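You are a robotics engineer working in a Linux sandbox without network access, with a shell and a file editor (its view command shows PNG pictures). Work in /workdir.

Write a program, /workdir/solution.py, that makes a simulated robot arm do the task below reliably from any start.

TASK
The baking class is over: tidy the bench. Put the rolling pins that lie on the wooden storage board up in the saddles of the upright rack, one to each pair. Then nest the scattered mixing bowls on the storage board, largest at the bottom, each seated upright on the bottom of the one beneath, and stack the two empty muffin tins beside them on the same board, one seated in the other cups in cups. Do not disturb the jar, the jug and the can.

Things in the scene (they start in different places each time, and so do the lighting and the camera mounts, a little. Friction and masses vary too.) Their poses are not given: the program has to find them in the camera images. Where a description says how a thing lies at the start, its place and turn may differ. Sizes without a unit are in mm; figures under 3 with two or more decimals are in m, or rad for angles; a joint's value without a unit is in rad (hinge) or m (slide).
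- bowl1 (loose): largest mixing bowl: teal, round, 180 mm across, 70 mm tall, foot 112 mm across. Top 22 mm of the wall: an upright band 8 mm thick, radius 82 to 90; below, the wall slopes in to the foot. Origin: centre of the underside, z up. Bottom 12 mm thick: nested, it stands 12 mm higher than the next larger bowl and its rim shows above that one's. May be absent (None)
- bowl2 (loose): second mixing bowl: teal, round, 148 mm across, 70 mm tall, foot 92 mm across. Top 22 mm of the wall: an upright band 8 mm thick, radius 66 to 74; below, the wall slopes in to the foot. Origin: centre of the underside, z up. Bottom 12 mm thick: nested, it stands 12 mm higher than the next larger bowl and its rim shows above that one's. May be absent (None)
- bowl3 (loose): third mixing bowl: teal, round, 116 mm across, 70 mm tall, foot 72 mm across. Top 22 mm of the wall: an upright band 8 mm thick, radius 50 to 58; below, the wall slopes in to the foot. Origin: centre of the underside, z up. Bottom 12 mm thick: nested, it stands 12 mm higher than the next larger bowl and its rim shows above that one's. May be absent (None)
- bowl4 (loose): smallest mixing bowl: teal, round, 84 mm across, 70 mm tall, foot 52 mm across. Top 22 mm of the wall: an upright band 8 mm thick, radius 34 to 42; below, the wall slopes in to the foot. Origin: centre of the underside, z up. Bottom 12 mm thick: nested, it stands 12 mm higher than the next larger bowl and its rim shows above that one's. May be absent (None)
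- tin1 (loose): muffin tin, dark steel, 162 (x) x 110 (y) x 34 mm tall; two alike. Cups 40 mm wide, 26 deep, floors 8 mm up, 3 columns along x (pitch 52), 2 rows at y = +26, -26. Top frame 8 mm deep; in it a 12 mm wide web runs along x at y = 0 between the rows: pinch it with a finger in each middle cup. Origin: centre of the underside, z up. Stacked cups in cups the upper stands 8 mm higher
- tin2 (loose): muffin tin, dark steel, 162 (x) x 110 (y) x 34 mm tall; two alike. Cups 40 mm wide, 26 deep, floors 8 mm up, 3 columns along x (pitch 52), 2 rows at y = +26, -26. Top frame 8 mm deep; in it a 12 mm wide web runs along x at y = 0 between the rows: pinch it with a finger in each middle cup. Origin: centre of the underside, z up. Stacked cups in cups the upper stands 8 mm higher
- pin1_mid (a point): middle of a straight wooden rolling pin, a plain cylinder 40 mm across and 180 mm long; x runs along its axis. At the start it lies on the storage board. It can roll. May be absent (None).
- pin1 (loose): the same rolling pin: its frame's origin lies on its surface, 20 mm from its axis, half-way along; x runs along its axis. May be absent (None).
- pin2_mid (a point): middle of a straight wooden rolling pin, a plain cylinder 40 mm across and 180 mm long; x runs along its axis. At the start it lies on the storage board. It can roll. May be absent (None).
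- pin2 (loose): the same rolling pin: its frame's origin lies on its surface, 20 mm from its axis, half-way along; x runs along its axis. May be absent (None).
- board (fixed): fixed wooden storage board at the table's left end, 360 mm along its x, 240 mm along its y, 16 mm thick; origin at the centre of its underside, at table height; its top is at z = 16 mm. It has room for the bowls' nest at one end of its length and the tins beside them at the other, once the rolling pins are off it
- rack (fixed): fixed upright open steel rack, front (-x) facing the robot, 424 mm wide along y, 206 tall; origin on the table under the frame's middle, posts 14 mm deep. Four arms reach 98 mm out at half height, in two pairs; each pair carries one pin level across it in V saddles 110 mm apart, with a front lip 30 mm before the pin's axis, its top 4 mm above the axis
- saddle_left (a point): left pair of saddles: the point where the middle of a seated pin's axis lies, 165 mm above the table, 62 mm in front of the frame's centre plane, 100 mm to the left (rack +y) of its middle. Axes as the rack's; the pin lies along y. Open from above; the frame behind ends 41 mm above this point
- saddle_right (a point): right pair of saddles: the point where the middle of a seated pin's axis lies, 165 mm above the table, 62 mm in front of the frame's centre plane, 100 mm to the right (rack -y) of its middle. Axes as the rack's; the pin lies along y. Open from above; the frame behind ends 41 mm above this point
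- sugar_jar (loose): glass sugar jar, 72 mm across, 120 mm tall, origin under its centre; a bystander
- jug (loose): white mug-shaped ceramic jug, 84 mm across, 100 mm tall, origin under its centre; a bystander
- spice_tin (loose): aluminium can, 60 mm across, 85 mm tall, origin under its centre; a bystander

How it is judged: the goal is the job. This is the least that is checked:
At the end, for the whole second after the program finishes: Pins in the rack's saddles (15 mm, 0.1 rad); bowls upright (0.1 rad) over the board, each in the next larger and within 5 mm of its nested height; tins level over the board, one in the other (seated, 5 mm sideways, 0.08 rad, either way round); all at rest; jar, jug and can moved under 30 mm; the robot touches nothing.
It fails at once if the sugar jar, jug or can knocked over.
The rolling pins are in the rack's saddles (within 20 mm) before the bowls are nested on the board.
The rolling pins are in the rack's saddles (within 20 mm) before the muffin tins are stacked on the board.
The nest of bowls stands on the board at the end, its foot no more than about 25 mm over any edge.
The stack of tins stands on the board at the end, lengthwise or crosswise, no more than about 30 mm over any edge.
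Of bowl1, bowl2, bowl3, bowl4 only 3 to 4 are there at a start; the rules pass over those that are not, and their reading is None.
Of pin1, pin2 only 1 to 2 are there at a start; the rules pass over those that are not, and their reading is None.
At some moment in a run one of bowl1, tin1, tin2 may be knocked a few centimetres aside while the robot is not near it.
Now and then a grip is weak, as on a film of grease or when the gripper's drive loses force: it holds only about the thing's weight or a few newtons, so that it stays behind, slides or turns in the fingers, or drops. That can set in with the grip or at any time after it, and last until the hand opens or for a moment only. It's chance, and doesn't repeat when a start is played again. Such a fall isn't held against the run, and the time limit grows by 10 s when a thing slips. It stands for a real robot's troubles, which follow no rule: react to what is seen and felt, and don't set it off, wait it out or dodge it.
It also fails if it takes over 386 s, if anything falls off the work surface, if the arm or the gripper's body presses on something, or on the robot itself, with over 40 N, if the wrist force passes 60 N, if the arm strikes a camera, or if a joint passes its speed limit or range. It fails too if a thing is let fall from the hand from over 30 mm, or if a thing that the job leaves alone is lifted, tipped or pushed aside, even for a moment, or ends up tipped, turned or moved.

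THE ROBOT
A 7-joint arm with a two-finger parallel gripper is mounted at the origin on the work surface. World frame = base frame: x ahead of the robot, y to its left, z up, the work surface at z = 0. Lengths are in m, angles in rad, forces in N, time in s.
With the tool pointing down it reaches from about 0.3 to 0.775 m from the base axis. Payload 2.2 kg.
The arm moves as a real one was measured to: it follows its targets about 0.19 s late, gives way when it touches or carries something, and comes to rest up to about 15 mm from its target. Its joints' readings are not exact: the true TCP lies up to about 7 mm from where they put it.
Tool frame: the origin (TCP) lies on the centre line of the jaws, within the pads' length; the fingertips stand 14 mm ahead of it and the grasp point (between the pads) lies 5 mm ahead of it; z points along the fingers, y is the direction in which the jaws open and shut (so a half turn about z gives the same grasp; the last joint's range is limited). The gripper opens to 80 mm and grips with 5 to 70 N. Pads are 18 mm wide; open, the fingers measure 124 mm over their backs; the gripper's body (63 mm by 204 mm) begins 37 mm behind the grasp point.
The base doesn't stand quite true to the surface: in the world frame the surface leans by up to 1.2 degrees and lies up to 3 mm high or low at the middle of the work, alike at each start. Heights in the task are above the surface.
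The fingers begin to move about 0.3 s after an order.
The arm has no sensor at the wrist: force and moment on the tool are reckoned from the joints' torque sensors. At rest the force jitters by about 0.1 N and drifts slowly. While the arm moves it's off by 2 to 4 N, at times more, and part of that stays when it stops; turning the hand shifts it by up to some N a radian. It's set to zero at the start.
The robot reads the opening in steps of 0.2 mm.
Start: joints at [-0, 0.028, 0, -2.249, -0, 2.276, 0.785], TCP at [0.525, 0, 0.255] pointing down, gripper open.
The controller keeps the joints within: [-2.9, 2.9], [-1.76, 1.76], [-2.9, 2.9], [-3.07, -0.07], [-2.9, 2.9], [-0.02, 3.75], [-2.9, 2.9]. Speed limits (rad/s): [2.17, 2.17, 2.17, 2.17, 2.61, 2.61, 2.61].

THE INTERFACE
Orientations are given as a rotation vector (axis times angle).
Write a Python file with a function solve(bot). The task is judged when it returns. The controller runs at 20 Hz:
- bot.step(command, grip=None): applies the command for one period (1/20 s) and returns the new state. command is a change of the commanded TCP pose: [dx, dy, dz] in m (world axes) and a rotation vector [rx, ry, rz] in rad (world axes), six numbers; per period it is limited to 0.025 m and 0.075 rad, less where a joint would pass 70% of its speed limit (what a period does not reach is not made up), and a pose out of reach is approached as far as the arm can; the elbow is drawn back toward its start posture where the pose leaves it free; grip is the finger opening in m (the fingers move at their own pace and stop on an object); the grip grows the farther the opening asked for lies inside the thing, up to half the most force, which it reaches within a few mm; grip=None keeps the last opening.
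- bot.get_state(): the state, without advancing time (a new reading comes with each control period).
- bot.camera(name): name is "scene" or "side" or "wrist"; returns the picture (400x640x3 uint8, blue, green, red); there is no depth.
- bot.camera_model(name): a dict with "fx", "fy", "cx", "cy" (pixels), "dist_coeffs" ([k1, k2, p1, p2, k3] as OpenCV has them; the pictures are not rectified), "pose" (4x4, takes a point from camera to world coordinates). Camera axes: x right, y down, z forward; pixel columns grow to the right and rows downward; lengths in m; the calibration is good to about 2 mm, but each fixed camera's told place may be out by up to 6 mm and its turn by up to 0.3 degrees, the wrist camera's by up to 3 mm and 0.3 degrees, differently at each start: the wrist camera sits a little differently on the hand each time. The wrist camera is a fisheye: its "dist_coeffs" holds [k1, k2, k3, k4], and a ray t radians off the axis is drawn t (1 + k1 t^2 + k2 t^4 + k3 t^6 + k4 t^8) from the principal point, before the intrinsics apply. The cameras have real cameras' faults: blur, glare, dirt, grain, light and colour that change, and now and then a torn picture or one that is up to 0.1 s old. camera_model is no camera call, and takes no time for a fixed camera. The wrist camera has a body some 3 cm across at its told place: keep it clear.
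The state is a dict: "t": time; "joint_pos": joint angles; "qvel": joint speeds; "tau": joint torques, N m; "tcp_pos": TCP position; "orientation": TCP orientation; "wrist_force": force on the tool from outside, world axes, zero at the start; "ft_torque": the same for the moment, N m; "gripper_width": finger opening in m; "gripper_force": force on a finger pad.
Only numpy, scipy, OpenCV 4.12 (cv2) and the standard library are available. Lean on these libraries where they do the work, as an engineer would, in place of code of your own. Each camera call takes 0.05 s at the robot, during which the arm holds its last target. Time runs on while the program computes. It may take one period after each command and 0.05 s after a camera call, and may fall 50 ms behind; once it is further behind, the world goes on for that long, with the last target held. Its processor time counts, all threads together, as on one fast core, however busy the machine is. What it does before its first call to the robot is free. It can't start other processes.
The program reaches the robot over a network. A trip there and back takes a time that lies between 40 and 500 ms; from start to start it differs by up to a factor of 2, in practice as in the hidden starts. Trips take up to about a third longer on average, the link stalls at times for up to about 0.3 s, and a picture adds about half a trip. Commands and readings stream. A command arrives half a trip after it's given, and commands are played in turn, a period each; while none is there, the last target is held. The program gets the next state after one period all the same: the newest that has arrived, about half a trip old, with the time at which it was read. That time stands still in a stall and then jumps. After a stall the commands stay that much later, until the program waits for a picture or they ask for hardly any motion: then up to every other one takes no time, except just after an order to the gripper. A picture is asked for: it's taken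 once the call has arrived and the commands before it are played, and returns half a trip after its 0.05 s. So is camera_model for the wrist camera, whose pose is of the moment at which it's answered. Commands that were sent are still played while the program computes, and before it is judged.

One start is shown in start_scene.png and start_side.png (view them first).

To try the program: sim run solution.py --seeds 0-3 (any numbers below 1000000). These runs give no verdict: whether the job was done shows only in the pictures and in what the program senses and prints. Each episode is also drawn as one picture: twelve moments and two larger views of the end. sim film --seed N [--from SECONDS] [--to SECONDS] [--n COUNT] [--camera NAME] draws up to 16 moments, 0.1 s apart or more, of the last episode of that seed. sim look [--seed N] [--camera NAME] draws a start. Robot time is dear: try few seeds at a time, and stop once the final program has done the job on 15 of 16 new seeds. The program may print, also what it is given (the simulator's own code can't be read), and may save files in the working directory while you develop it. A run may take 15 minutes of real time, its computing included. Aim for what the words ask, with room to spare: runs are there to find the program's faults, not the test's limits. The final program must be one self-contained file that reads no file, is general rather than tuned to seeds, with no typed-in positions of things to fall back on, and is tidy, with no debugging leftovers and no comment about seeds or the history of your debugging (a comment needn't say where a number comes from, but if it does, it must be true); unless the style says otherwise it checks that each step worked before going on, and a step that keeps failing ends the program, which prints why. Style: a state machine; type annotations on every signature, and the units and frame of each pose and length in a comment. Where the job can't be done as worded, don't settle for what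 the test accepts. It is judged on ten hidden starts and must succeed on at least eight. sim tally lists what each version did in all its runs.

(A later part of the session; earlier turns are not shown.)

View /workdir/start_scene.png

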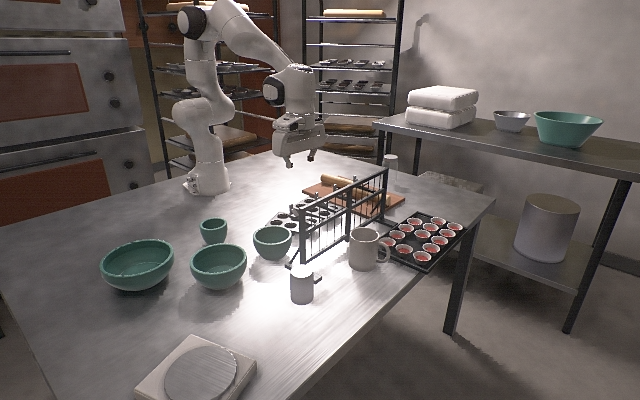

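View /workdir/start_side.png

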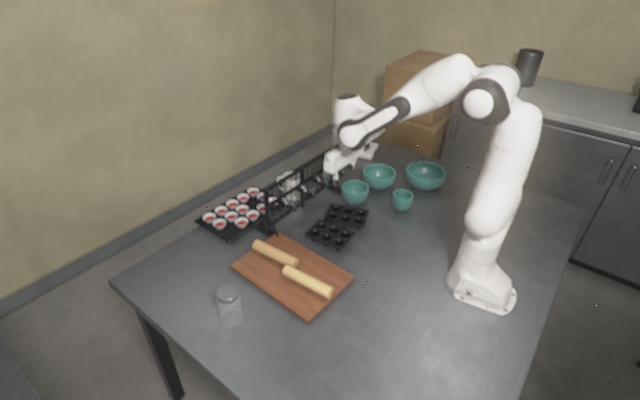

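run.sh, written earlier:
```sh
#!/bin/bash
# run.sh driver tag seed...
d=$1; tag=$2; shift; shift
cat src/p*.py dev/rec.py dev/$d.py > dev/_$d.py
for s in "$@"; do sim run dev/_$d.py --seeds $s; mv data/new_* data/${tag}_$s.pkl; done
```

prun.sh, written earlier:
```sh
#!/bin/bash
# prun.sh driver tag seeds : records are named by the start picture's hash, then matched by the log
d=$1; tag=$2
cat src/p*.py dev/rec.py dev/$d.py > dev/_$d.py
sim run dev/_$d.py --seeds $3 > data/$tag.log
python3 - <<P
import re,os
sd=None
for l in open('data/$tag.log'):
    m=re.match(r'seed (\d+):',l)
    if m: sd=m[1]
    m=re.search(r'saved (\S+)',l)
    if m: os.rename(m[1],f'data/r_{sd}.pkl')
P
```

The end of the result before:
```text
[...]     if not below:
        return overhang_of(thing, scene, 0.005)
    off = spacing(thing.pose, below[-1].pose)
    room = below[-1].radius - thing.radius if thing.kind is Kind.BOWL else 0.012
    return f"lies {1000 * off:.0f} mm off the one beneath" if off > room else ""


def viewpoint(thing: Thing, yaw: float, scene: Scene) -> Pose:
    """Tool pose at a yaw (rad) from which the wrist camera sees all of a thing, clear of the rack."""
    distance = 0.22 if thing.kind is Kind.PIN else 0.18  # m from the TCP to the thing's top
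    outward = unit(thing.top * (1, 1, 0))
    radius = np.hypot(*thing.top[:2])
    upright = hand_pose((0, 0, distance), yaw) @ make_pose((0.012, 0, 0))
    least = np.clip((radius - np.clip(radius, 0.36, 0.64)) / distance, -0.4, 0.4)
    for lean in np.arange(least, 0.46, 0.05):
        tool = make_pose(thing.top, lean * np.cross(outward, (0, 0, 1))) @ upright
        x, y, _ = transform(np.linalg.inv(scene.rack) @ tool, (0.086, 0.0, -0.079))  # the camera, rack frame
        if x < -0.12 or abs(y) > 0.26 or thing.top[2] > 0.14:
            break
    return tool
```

View /workdir/pics/film_51_15.png

```bash
cd /workdir && cat dev/prun.sh; ls dev; cat dev/inj.py; grep -v "^ *$" data/j1.log | cut -c1-170 | head -220
```

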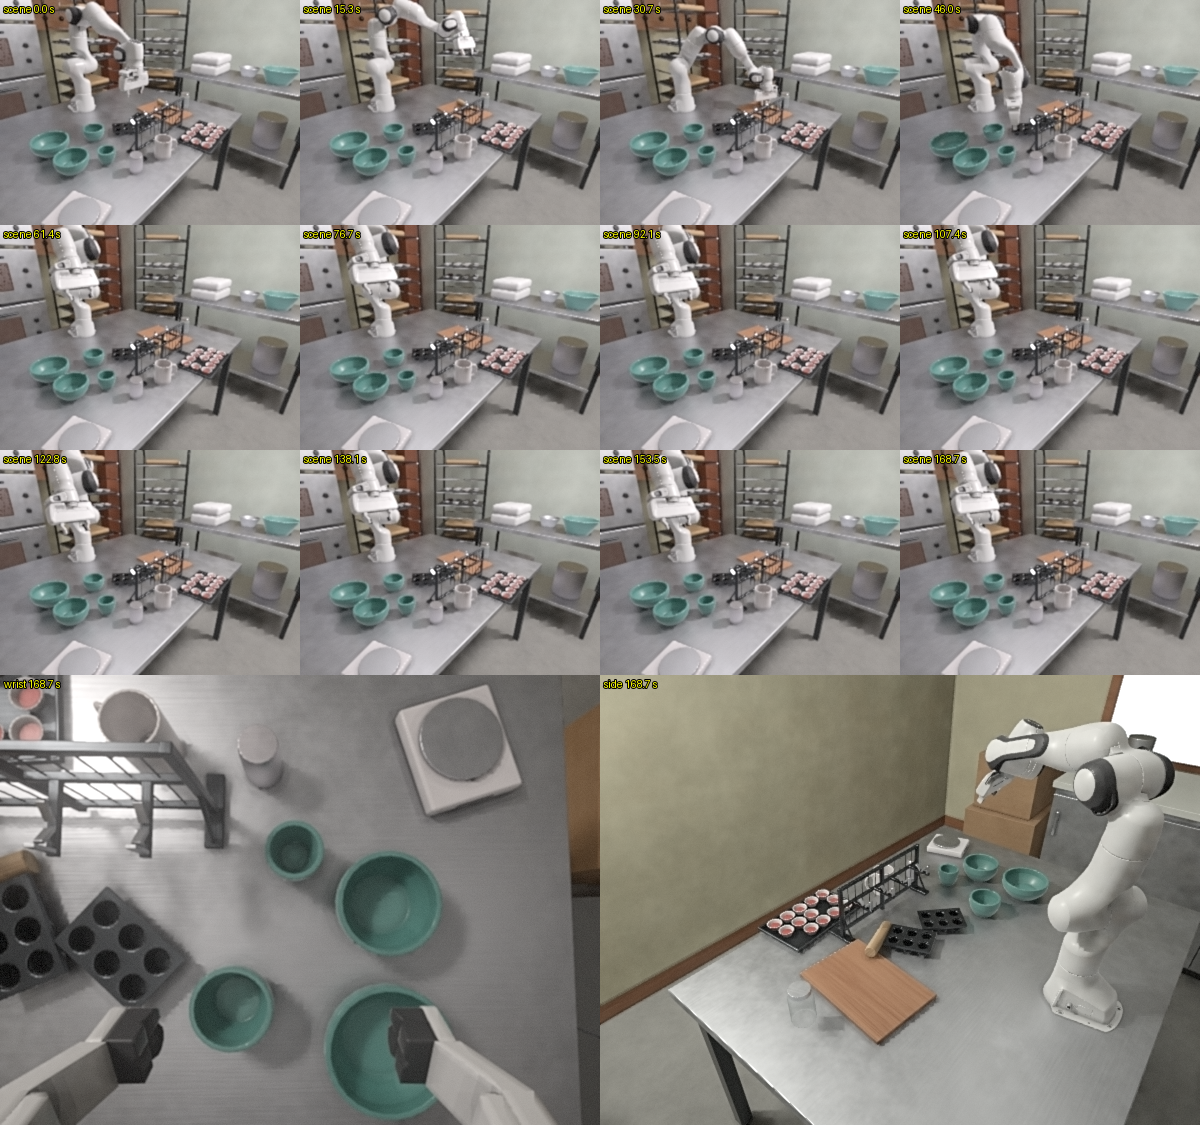

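```text
#!/bin/bash
# prun.sh driver tag seeds : records are named by the start picture's hash, then matched by the log
d=$1; tag=$2
cat src/p*.py dev/rec.py dev/$d.py > dev/_$d.py
python3 dev/undef.py dev/_$d.py || exit 1
sim run dev/_$d.py --seeds $3 > data/$tag.log
python3 - <<P
import re,os
sd=None
for l in open('data/$tag.log'):
    m=re.match(r'seed (\d+):',l)
    if m: sd=m[1]
    m=re.search(r'saved (\S+)',l)
    if m: os.rename(m[1],f'data/r_{sd}.pkl')
P
_cal.py
_full.py
_idrun.py
_inj.py
_servo.py
_sv1.py
a.py
b.py
ba.py
ba1.py
ba2.py
build.sh
c.py
cal.py
d.py
e.py
ed.py
f.py
full.py
g.py
g1.py
g2.py
g3.py
geo.py
h.py
h1.py
h2.py
i.py
id.py
id2.py
id3.py
idrun.py
inj.py
j.py
k.py
k2.py
k3.py
k4.py
l.py
lib.py
m.png
mock.py
mont.py
notes.py
pl.py
prun.sh
rec.py
run.sh
servo.py
survey.py
survey2.py
sv.py
sv1.py
tr.py
undef.py
v1.py
w1.py
import traceback
NOTES=[]
ME=[]
def dbg(self,tag,thing,fit,view,extra=None):
    self=ME[0]
    msg=f'   {self.arm.time:.1f} {tag} {thing.name[:6] if thing else ""}'
    if fit is not None:
        p=fit.pose;msg+=f' ({p[0,3]*1e3:.1f},{p[1,3]*1e3:.1f},{p[2,3]*1e3:.1f}) yaw {yaw_of(p):.3f} tilt {tilt_of(p):.3f} q {fit.quality:.2f} s {fit.seen:.2f}'
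    if extra is not None: msg+=' ['+' '.join(f'{x*1e3:.1f}' for x in extra)+']'
    print(msg)
    if view is not None: NOTES.append(dict(t=self.arm.time,tag=tag,kind=thing.kind.name,radius=thing.radius,pose=None if fit is None else fit.pose,start=thing.pose,shot=len(self.bot.shots)-1,cam=view.pose,tool=self.arm.pose,usable=np.packbits(view.usable)))
def solve(bot):
    bot=Rec(bot);t=Tidier(bot);bot.arm=t.arm;ME.append(t)
    try: t.run()
    except Exception: print(traceback.format_exc())
    finally: bot.save(dict(notes=NOTES,mount=t.mount,board=t.scene.board if hasattr(t,'scene') else None,rack=t.scene.rack if hasattr(t,'scene') else None))
VERBOSE=False
_step=Rec.step;DROPPED=set();OPEN=[False]
def _inj(s,c,g=None):
    t=ME[0] if ME else None
    if g!=0: OPEN[0]=False
    if t and t.held is not None and g==0 and not OPEN[0] and t.thing.name not in DROPPED and not t.aside:
        p=(t.arm.pose@t.held)[:3,3];k=t.thing.kind
        tins=[x for x in t.scene.all_of(Kind.TIN)]
        if (k is Kind.PIN and p[2]>0.075) or (k is Kind.BOWL and t.thing.radius!=.074 and min(x.block.distance(p) for x in tins)<0.085) and p[2]>0.04 or (k is Kind.TIN and p[1]>0.16 and p[2]>.04):
            OPEN[0]=True;DROPPED.add(t.thing.name);print('   INJECT',t.thing.name,round(t.arm.time,1),(p*1e3).round())
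    return _step(s,c,t.grip.thickness+.004 if OPEN[0] else g)
Rec.step=_inj
seed 8: stopped at 370.66 s: the program stopped with an error, or used up its computing time (370.66 s, 16.01 s of it while the program computed)
  peaks (forces smoothed over 0.04 s; joint_speed as a share of its limit): {'wrist_N': 8.16, 'joint_speed': 0.53}
  printed:
       13.7 fingers  (-0.2,-1.1,-0.2) yaw 0.004 tilt 0.000 q 0.67 s 6.00
       13.7 found pin (382.6,360.1,36.1) yaw 3.035 tilt 0.000 q 0.86 s 2.00
       13.7 found tin (459.8,-34.6,0.1) yaw 3.130 tilt 0.000 q 0.85 s 1.94
       13.7 found tin (452.3,134.6,-0.8) yaw 2.950 tilt 0.001 q 0.83 s 2.00
       13.7 found 84 mm  (562.9,-193.2,0.3) yaw -0.000 tilt 0.001 q 0.86 s 4.00
       13.7 found 180 mm (620.1,-356.7,0.2) yaw -0.000 tilt 0.000 q 0.85 s 2.39
       13.7 found 116 mm (401.5,-184.5,-0.0) yaw 0.000 tilt 0.000 q 0.83 s 3.05
       13.7 found 148 mm (310.0,-356.1,0.9) yaw -0.000 tilt 0.001 q 0.76 s 2.64
       13.7 byst  [751.0 -247.4 63.9]
       13.7 byst  [872.4 319.2 52.9]
       13.7 byst  [485.0 582.8 45.6]
       13.7 byst  [813.2 279.2 44.1]
     13.7 s  found pins: 1, bowls: 4, tins: 2
       21.8 measure pin (383.6,361.6,38.3) yaw 3.037 tilt 0.062 q 0.92 s 1.00
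       21.8 grip pin [382.6 361.6 41.0 0.0 0.2 3037.1 0.1]
       28.3 closed pin [39.1 35.0 0.0 -0.7 0.5 -6.0 2.2 2.1 6.0 8.8 -0.0]
       29.8 hold pin (384.5,362.5,51.6) yaw 3.037 tilt 0.013 q 0.76 s 0.40 [-0.0 -0.1 -1.8 -0.0 -8.3 2.7]
       29.8 place pin [652.6 138.8 168.5 4.9 -350.1 1564.8 0.0]
       INJECT pin 31.3 [437. 187.  76.]
     31.8 s  CARRY failed: the pin slipped in the fingers
     32.3 s  CARRY failed: there is no room to set the pin down
       42.8 measure pin (539.3,48.7,19.4) yaw 2.565 tilt 0.007 q 0.70 s 1.00
       46.8 measure pin (532.6,54.4,24.5) yaw 2.568 tilt 0.074 q 0.85 s 1.00
       46.8 grip pin [520.2 62.6 25.2 0.0 0.0 2565.6 9.7]
       53.9 closed pin [39.1 35.0 -0.5 0.2 0.5 1.8 1.3 -0.2 8.9 6.9 -0.3]
       55.3 hold pin (534.9,55.0,35.1) yaw 2.562 tilt 0.009 q 0.86 s 0.32 [-0.6 -0.2 -1.8 0.1 9.9 2.8]
       55.3 place pin [652.9 154.0 168.5 -13.7 -349.9 1561.7 0.0]
       59.2 hold pin (652.3,140.4,205.6) yaw 1.552 tilt 0.340 q 0.90 s 0.32 [-0.1 -0.2 0.5 -0.0 -10.8 -1.0]
       61.7 lined pin [0.0 0.3 21.0 0.4 -0.8 2.4]
       63.1 down pin [1.0 -1.8 -0.2 2.0 -2.3 4.1 0.2 1.6 0.8 5.9 39.1]
       67.3 measure pin (652.9,139.6,166.1) yaw 1.560 tilt 0.013 q 0.89 s 1.00
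     67.3 s  the pin is in place
       70.2 measure pin (652.8,138.4,167.4) yaw 1.563 tilt 0.005 q 0.95 s 1.00
       74.1 measure 180 mm (620.3,-355.8,0.6) yaw 0.000 tilt 0.004 q 0.88 s 1.00
       74.1 grip 180 mm [559.4 -294.9 66.5 -0.6 -0.2 785.4 0.0]
       82.1 closed 180 mm [8.1 33.7 2.5 -0.0 1.6 -4.8 -5.0 0.4 3.4 -0.3 1.3]
       83.5 hold 180 mm (626.3,-351.9,11.5) yaw 0.075 tilt 0.005 q 0.64 s 0.33 [-0.1 -1.6 0.3 4.7 -3.4 -75.1]
       83.5 place 180 mm [501.4 419.2 83.9 0.4 -5.8 972.1 0.0]
       INJECT 180 mm bowl 85.8 [ 533. -173.  134.]
     86.4 s  CARRY failed: the 180 mm bowl slipped in the fingers
       86.9 place 180 mm [475.1 -327.5 67.9 -1.1 -5.7 709.5 1.0]
       90.4 hold 180 mm (535.7,-390.9,50.6) yaw -0.015 tilt 0.015 q 0.04 s 0.33 [-0.0 -0.1 -0.0 0.1 0.1 4.3]
       93.1 lined 180 mm [0.1 0.3 13.9 -2.8 2.2 3.6]
       94.4 down 180 mm [0.0 -1.5 1.5 -4.1 1.7 2.0 3.2 3.6 -0.1 -0.2 11.9]
       98.2 unseen 180 mm
       98.8 unseen 180 mm
       101.1 measure 180 mm (496.1,-77.2,33.2) yaw -0.000 tilt 0.050 q 0.59 s 0.81
       103.9 measure 180 mm (497.8,-71.3,34.8) yaw -0.000 tilt 0.008 q 0.88 s 1.00
       103.9 grip 180 mm [414.3 -49.1 100.2 0.9 -7.5 1309.0 0.0]
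       110.1 closed 180 mm [8.9 37.6 0.7 0.1 1.6 -1.3 -4.5 1.8 5.3 1.6 1.4]
       111.4 hold 180 mm (496.6,-77.3,48.8) yaw -0.061 tilt 0.009 q 0.76 s 0.32 [-0.2 -0.4 0.0 3.0 -3.7 62.3]
       111.4 place 180 mm [491.2 398.1 83.6 3.0 -3.7 1371.3 0.0]
       115.4 hold 180 mm (575.0,371.5,45.7) yaw -0.003 tilt 0.017 q 0.79 s 0.32 [-0.0 -0.0 0.1 4.5 -8.6 6.5]
       117.3 lined 180 mm [0.0 -1.2 17.9 -2.9 1.4 -1.3]
       118.8 down 180 mm [0.0 -0.3 -0.6 1.4 -7.6 -6.2 1.4 7.0 1.2 -0.2 8.9]
       123.0 measure 180 mm (574.7,374.4,17.0) yaw 0.000 tilt 0.013 q 0.92 s 1.00
    123.0 s  the 180 mm bowl is in place
       124.3 measure 180 mm (574.6,374.4,16.9) yaw 0.000 tilt 0.012 q 0.92 s 1.00
       128.6 measure 148 mm (309.6,-354.9,0.5) yaw -0.000 tilt 0.012 q 0.85 s 1.00
       128.6 grip 148 mm [275.2 -294.2 73.6 -0.2 0.8 523.6 0.0]
       134.6 closed 148 mm [7.7 34.3 -0.2 -1.2 0.7 -0.9 -2.9 9.1 3.0 -0.1 0.5]
       136.1 hold 148 mm (319.4,-349.8,15.5) yaw 0.161 tilt 0.023 q 0.74 s 0.42 [0.2 -1.2 0.2 -7.4 -19.8 -146.4]
       136.1 place 148 mm [514.2 408.4 101.9 20.5 -5.0 900.8 0.0]
       141.9 hold 148 mm (575.4,368.6,99.3) yaw 0.530 tilt 0.023 q 0.84 s 0.41 [-0.0 -0.1 -0.2 0.1 -7.1 2.1]
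       141.9 nest 180 mm (574.5,375.4,16.2) yaw -0.000 tilt 0.000 q 0.86 s 0.36
       144.8 lined 148 mm [-0.8 -0.3 13.8 -3.1 3.3 -0.8]
       146.1 down 148 mm [0.0 -0.8 0.5 1.8 -6.5 -4.1 1.0 4.0 -0.4 1.7 7.7]
       149.9 measure 148 mm (575.6,374.6,30.5) yaw 0.000 tilt 0.014 q 0.91 s 1.00
       149.9 nest 180 mm (574.7,374.3,17.2) yaw 0.000 tilt 0.001 q 0.87 s 1.00
    149.9 s  the 148 mm bowl is in place
       153.7 measure 116 mm (387.9,-198.1,0.0) yaw -0.000 tilt 0.016 q 0.87 s 1.00
       153.7 grip 116 mm [350.4 -159.1 73.4 -0.5 0.5 785.3 0.0]
       159.7 closed 116 mm [7.7 34.7 0.1 -0.1 0.5 0.5 -1.0 0.8 4.7 -0.3 0.2]
       161.1 hold 116 mm (389.3,-197.5,15.6) yaw -0.007 tilt 0.006 q 0.60 s 0.61 [-0.1 -1.0 0.6 1.0 -11.0 8.7]
       161.1 place 116 mm [537.7 412.9 114.0 7.1 -8.5 794.1 0.0]
       INJECT 116 mm bowl 162.2 [ 401. -171.   45.]
    162.8 s  CARRY failed: the 116 mm bowl slipped in the fingers
       163.3 place 116 mm [368.7 -161.0 74.0 6.2 -9.2 688.6 1.0]
       166.0 hold 116 mm (398.5,-201.3,52.2) yaw -0.109 tilt 0.007 q 0.02 s 0.61 [-0.1 0.0 -0.1 -0.5 0.1 5.2]
       168.8 lined 116 mm [-0.2 0.3 14.7 2.1 2.9 0.1]
       170.2 down 116 mm [0.0 -0.8 0.6 -3.4 4.0 6.8 0.1 4.7 -0.7 0.3 11.9]
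       175.5 measure 148 mm (575.5,374.4,30.4) yaw 0.000 tilt 0.010 q 0.90 s 1.00
       175.5 nest 180 mm (574.8,374.1,17.1) yaw 0.000 tilt 0.000 q 0.88 s 1.00
       179.3 unseen 116 mm
       180.1 unseen 116 mm
       182.3 unseen 116 mm
       184.2 unseen 116 mm
       186.9 measure 116 mm (519.4,55.7,29.2) yaw -0.000 tilt 0.031 q 0.56 s 1.00
       189.9 measure 116 mm (527.0,77.0,28.2) yaw -0.001 tilt 0.063 q 0.51 s 1.00
       189.9 grip 116 mm [473.0 86.8 100.5 57.5 -25.1 1308.9 0.0]
       196.5 closed 116 mm [0.5 0.0 -0.2 -1.1 0.4 -1.7 0.7 -0.6 6.5 1.1 -0.8]
    196.5 s  GRASP failed: the fingers closed to 1 mm on the 116 mm bowl
       200.7 measure 116 mm (524.3,76.5,30.3) yaw 0.000 tilt 0.034 q 0.59 s 1.00
       200.7 grip 116 mm [474.6 89.8 105.1 8.2 32.5 1309.0 0.0]
       206.7 closed 116 mm [0.5 0.0 -0.5 0.5 0.2 0.4 2.4 0.5 7.1 1.3 -1.1]
    206.7 s  GRASP failed: the fingers closed to 1 mm on the 116 mm bowl
       210.9 measure 116 mm (517.4,66.1,14.5) yaw -0.003 tilt 0.114 q 0.74 s 1.00
       210.9 grip 116 mm [467.0 73.8 89.6 -103.3 47.9 1570.7 0.0]
       216.9 closed 116 mm [7.4 34.8 0.2 0.6 0.2 -0.9 -1.2 2.1 7.5 2.1 -0.8]
       218.3 hold 116 mm (521.7,65.6,30.0) yaw 3.126 tilt 0.115 q 0.34 s 0.61 [-0.1 -0.3 0.0 3.7 2.1 13.1]
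       218.3 place 116 mm [521.4 375.7 113.3 -0.0 -0.0 1570.8 0.0]
       222.0 hold 116 mm (578.9,372.1,115.9) yaw -3.131 tilt 0.019 q 0.32 s 0.61 [0.0 -0.1 -0.0 1.0 2.1 -0.0]
       222.0 nest 180 mm (574.0,375.3,16.7) yaw -0.000 tilt 0.000 q 0.83 s 0.53
       226.1 lined 116 mm [0.5 0.4 12.8 0.2 -4.5 1.5]
       226.9 down 116 mm [1.0 1.4 1.3 10.5 1.7 -10.8 2.8 5.5 0.5 7.3 7.4]
       228.0 down 116 mm [0.0 2.7 2.2 10.1 1.8 -14.9 3.2 5.0 0.6 6.0 7.4]
       232.0 measure 116 mm (573.3,368.1,42.0) yaw 0.000 tilt 0.003 q 0.90 s 1.00
       232.0 nest 180 mm (574.4,374.9,16.8) yaw -0.000 tilt 0.001 q 0.81 s 1.00
    232.0 s  the 116 mm bowl is in place
       235.5 measure 84 mm  (563.4,-191.5,2.0) yaw 0.000 tilt 0.002 q 0.89 s 1.00
       235.5 grip 84 mm  [526.6 -182.2 73.5 -0.4 0.1 1309.0 0.0]
       242.6 closed 84 mm  [8.9 33.6 -0.7 0.1 0.3 5.6 -2.3 0.0 6.4 1.2 -1.0]
       243.9 hold 84 mm  (566.1,-192.2,16.0) yaw 0.014 tilt 0.011 q 0.55 s 0.61 [0.2 -0.6 0.3 0.5 -3.0 -13.5]
       243.9 place 84 mm  [537.2 377.3 125.6 2.7 -1.3 1295.5 0.0]
       INJECT 84 mm bowl 244.9 [ 553. -167.   42.]
    245.4 s  CARRY failed: the grip on the 84 mm bowl is weak, at 0 N
       245.9 place 84 mm  [442.8 -167.1 73.6 2.8 -1.1 1384.7 1.0]
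       248.3 hold 84 mm  (481.1,-176.3,50.0) yaw 0.081 tilt 0.013 q 0.03 s 0.61 [0.0 -0.0 0.0 0.1 -0.1 -0.6]
       250.3 lined 84 mm  [0.1 -0.4 18.4 -1.6 1.1 -0.5]
       251.8 down 84 mm  [0.0 -1.0 0.4 -2.7 -0.5 0.8 -0.6 6.9 1.4 -1.4 11.9]
       257.6 measure 116 mm (574.0,367.7,42.2) yaw -0.000 tilt 0.004 q 0.91 s 1.00
       257.6 nest 180 mm (574.7,374.7,16.6) yaw -0.000 tilt 0.000 q 0.83 s 1.00Traceback (most recent call last):
      File "/workdir/dev/_inj.py", line 1756, in solve
        finally: bot.save(dict(notes=NOTES,mount=t.mount,board=t.scene.board if hasattr(t,'scene') else None,rack=t.scene.rack if hasattr(t,'scene') else None))
                 ~~~~~~~~^^^^^^^^^^^^^^^^^^^^^^^^^^^^^^^^^^^^^^^^^^^^^^^^^^^^^^^^^^^^^^^^^^^^^^^^^^^^^^^^^^^^^^^^^^^^^^^^^^^^^^^^^^^^^^^^^^^^^^^^^^^^^^^^^^^^^^^
      File "/workdir/dev/_inj.py", line 1740, in save
        f=f'data/new_{int(_tm.time()*1000)}_{int(s.shots[0]["im"].sum()) if s.shots else 0}.pkl';_pk.dump(dict(log=s.log,shots=s.shots,models=s.models,extra=extra),open(f
                                                                                                 ~~~~~~~~^^^^^^^^^^^^^^^^^^^^^^^^^^^^^^^^^^^^^^^^^^^^^^^^^^^^^^^^^^^^^^^^^
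    OSError: [Errno 27] File too large
       261.1 unseen 84 mm 
       261.8 unseen 84 mm 
       264.0 unseen 84 mm 
       265.8 unseen 84 mm 
       268.8 measure 84 mm  (522.7,-2.0,38.4) yaw -0.000 tilt 0.015 q 0.69 s 1.00
       271.8 measure 84 mm  (522.5,-2.1,36.4) yaw -0.001 tilt 0.091 q 0.54 s 1.00
       271.8 grip 84 mm  [486.0 4.4 109.8 -88.9 20.7 1570.8 0.1]
       278.3 closed 84 mm  [8.7 34.2 -1.2 -0.4 -0.8 -1.7 1.2 -0.3 7.7 2.4 -1.6]
       279.6 hold 84 mm  (523.5,2.1,52.9) yaw -3.045 tilt 0.096 q 0.40 s 0.62 [0.3 -0.7 0.5 -2.8 -2.2 -97.9]
       279.6 place 84 mm  [535.7 367.3 124.2 -0.0 -0.0 1570.8 0.0]
       283.2 hold 84 mm  (577.7,364.9,127.6) yaw -3.117 tilt 0.020 q 0.36 s 0.60 [0.3 0.7 -0.2 -0.8 -0.2 -17.3]
       283.2 nest 180 mm (574.1,375.2,16.8) yaw -0.000 tilt 0.000 q 0.80 s 0.68
       286.9 lined 84 mm  [-0.0 0.2 11.0 -1.8 -1.4 1.4]
       288.1 down 84 mm  [0.0 0.4 0.6 0.6 -3.9 -6.1 3.3 6.9 2.1 1.0 8.7]
       292.0 measure 84 mm  (571.1,362.3,54.8) yaw 0.000 tilt 0.008 q 0.90 s 1.00
       292.0 nest 180 mm (574.5,375.0,16.7) yaw -0.000 tilt 0.000 q 0.85 s 1.00
    292.0 s  the 84 mm bowl is in place
       295.3 measure tin (480.0,-33.6,0.7) yaw 3.057 tilt 0.014 q 0.80 s 1.00
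       295.3 grip tin [480.0 -33.3 34.4 -0.4 0.3 -85.3 0.1]
       302.2 closed tin [11.6 35.0 0.1 0.3 0.5 -1.3 1.2 5.2 -1.2 -0.3 -0.3]
       303.7 hold tin (481.8,-32.7,13.7) yaw -0.079 tilt 0.021 q 0.68 s 0.48 [0.0 -0.7 -0.9 -17.1 -3.0 0.8]
       303.7 place tin [367.3 356.0 49.6 1.8 17.3 1641.9 0.0]
       INJECT tin 305.5 [422. 161.  47.]
    306.0 s  CARRY failed: the tin slipped in the fingers
       306.5 place tin [389.2 -29.1 33.6 17.2 2.8 337.0 1.0]
       310.0 hold tin (388.4,-29.2,50.5) yaw 0.344 tilt 0.013 q 0.03 s 0.47 [0.3 -0.2 0.3 -7.1 -9.8 1.7]
       311.4 lined tin [0.6 -0.0 19.5 -5.7 3.0 -0.5]
       313.0 down tin [0.0 -0.0 0.2 -3.1 -1.9 1.2 -5.8 2.3 0.6 -1.3 16.0]
       316.8 unseen tin
       317.6 unseen tin
       319.9 measure tin (383.6,284.4,10.3) yaw 1.401 tilt 0.011 q 0.86 s 1.00
       323.4 measure tin (386.6,279.3,16.4) yaw 1.404 tilt 0.016 q 0.83 s 1.00
       323.4 grip tin [386.3 279.6 50.4 -1.1 -0.2 1403.4 0.1]
       330.1 closed tin [11.6 35.0 1.2 -0.6 0.6 -1.3 -2.3 -8.3 6.5 1.7 -0.0]
       331.6 hold tin (388.2,280.3,29.5) yaw 1.391 tilt 0.002 q 0.67 s 0.48 [0.1 -0.1 -0.7 4.5 -2.2 1.1]
       331.6 place tin [366.7 355.5 49.9 2.5 -4.4 1642.1 0.0]
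       333.4 hold tin (364.9,357.9,46.6) yaw 1.621 tilt 0.007 q 0.66 s 0.48 [-0.0 -0.0 -0.0 1.3 -0.6 -0.2]
       335.2 lined tin [0.1 -0.3 16.4 0.4 2.4 -1.5]
       336.6 down tin [0.0 -0.0 -0.4 1.2 -0.8 -2.4 1.6 6.8 2.5 0.2 11.6]
       340.4 measure tin (366.5,355.6,17.4) yaw 1.642 tilt 0.008 q 0.81 s 1.00
    340.4 s  the tin is in place
       341.1 measure tin (366.5,355.7,17.5) yaw 1.642 tilt 0.007 q 0.82 s 1.00
       343.9 measure tin (456.1,201.7,0.8) yaw 0.071 tilt 0.002 q 0.74 s 1.00
       345.7 measure tin (456.0,201.9,0.5) yaw 0.071 tilt 0.002 q 0.79 s 1.00
       345.7 grip tin [456.1 202.0 34.3 -0.0 -0.2 3213.2 1.1]
       351.6 closed tin [11.6 35.0 0.0 -1.1 0.7 4.4 4.4 -4.9 5.5 8.3 -0.5]
       353.0 hold tin (458.3,201.9,14.2) yaw -3.075 tilt 0.006 q 0.65 s 0.48 [-0.2 -0.1 -0.9 8.3 -3.4 -0.1]
       353.0 place tin [366.8 355.6 57.8 4.0 -8.0 1642.4 0.0]
       356.6 hold tin (366.8,355.6,66.2) yaw 1.660 tilt 0.010 q 0.67 s 0.48 [0.1 0.1 -0.2 -0.4 -5.3 -3.4]
       358.9 lined tin [-0.3 0.7 33.9 2.8 2.0 -2.4]
       360.9 down tin [0.0 -0.7 -0.5 6.4 3.8 6.3 -5.9 6.8 0.8 1.0 11.6]
       364.7 measure tin (367.1,355.3,25.1) yaw 1.641 tilt 0.002 q 0.86 s 1.00
    364.7 s  the tin is in place
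       365.4 measure tin (367.2,355.1,24.9) yaw 1.642 tilt 0.005 q 0.86 s 1.00
       367.6 measure 84 mm  (571.1,362.5,55.0) yaw 0.000 tilt 0.011 q 0.90 s 1.00
       367.6 nest 180 mm (574.6,375.1,16.7) yaw -0.000 tilt 0.000 q 0.84 s 1.00
       370.6 measure pin (652.7,138.1,168.4) yaw 1.566 tilt 0.015 q 0.95 s 1.00
    370.6 s  the bench is tidy
seed 15: ran (168.72 s, 25.15 s of it while the program computed)
  peaks (forces smoothed over 0.04 s; joint_speed as a share of its limit): {'wrist_N': 5.2, 'joint_speed': 0.66}
  printed:
       14.0 fingers  (1.8,-3.0,-2.3) yaw 0.001 tilt 0.000 q 0.71 s 6.00
       14.0 found pin (453.9,415.4,35.9) yaw 2.821 tilt 0.000 q 0.88 s 2.00
       14.0 found tin (483.7,-33.4,-0.2) yaw 0.907 tilt 0.000 q 0.87 s 1.92
       14.0 found tin (479.4,137.8,-0.3) yaw 0.240 tilt 0.000 q 0.86 s 2.00
       14.0 found 180 mm (349.0,-429.7,-0.5) yaw -0.000 tilt 0.001 q 0.92 s 1.79
       14.0 found 116 mm (408.7,-211.0,-0.7) yaw 0.000 tilt 0.001 q 0.90 s 3.50
       14.0 found 84 mm  (629.6,-298.5,-1.3) yaw -0.000 tilt 0.001 q 0.89 s 3.16
       14.0 found 148 mm (553.7,-432.2,-1.0) yaw 0.000 tilt 0.002 q 0.87 s 2.29
       14.0 byst  [775.6 -248.4 68.0]
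       14.0 byst  [865.1 292.4 62.9]
       14.0 byst  [865.0 352.2 60.9]
       14.0 byst  [543.9 563.0 58.3]
       14.0 byst  [808.4 358.5 51.1]
     14.0 s  found pins: 1, bowls: 4, tins: 2
       22.2 measure pin (456.3,413.9,36.0) yaw 2.820 tilt 0.027 q 0.86 s 1.00
       22.2 grip pin [455.7 414.0 40.8 0.1 0.2 2819.6 0.3]
       29.6 closed pin [39.1 35.0 0.7 -0.0 0.7 2.0 2.5 1.5 -3.5 -4.3 1.7]
       31.0 hold pin (457.9,416.4,48.6) yaw 2.819 tilt 0.010 q 0.86 s 0.27 [-0.0 0.2 -0.1 -0.1 -2.7 3.2]
       31.0 place pin [646.0 134.9 170.1 -2.9 -350.0 1558.5 0.0]
       INJECT pin 32.7 [471. 221.  79.]
     33.3 s  CARRY failed: the pin slipped in the fingers
       33.8 place pin [544.4 -168.0 25.5 2.5 -0.9 1199.9 1.0]
       37.9 hold pin (547.3,-163.8,119.9) yaw 1.208 tilt 0.024 q 0.11 s 0.27 [-0.0 0.2 0.0 0.1 -1.2 4.7]
       41.2 lined pin [0.2 0.8 19.8 -1.4 0.9 0.1]
       42.8 down pin [0.0 -1.0 -2.0 -3.8 -2.1 1.6 -0.1 -3.1 0.3 1.8 44.0]
       49.6 unseen pin
       50.4 unseen pin
```

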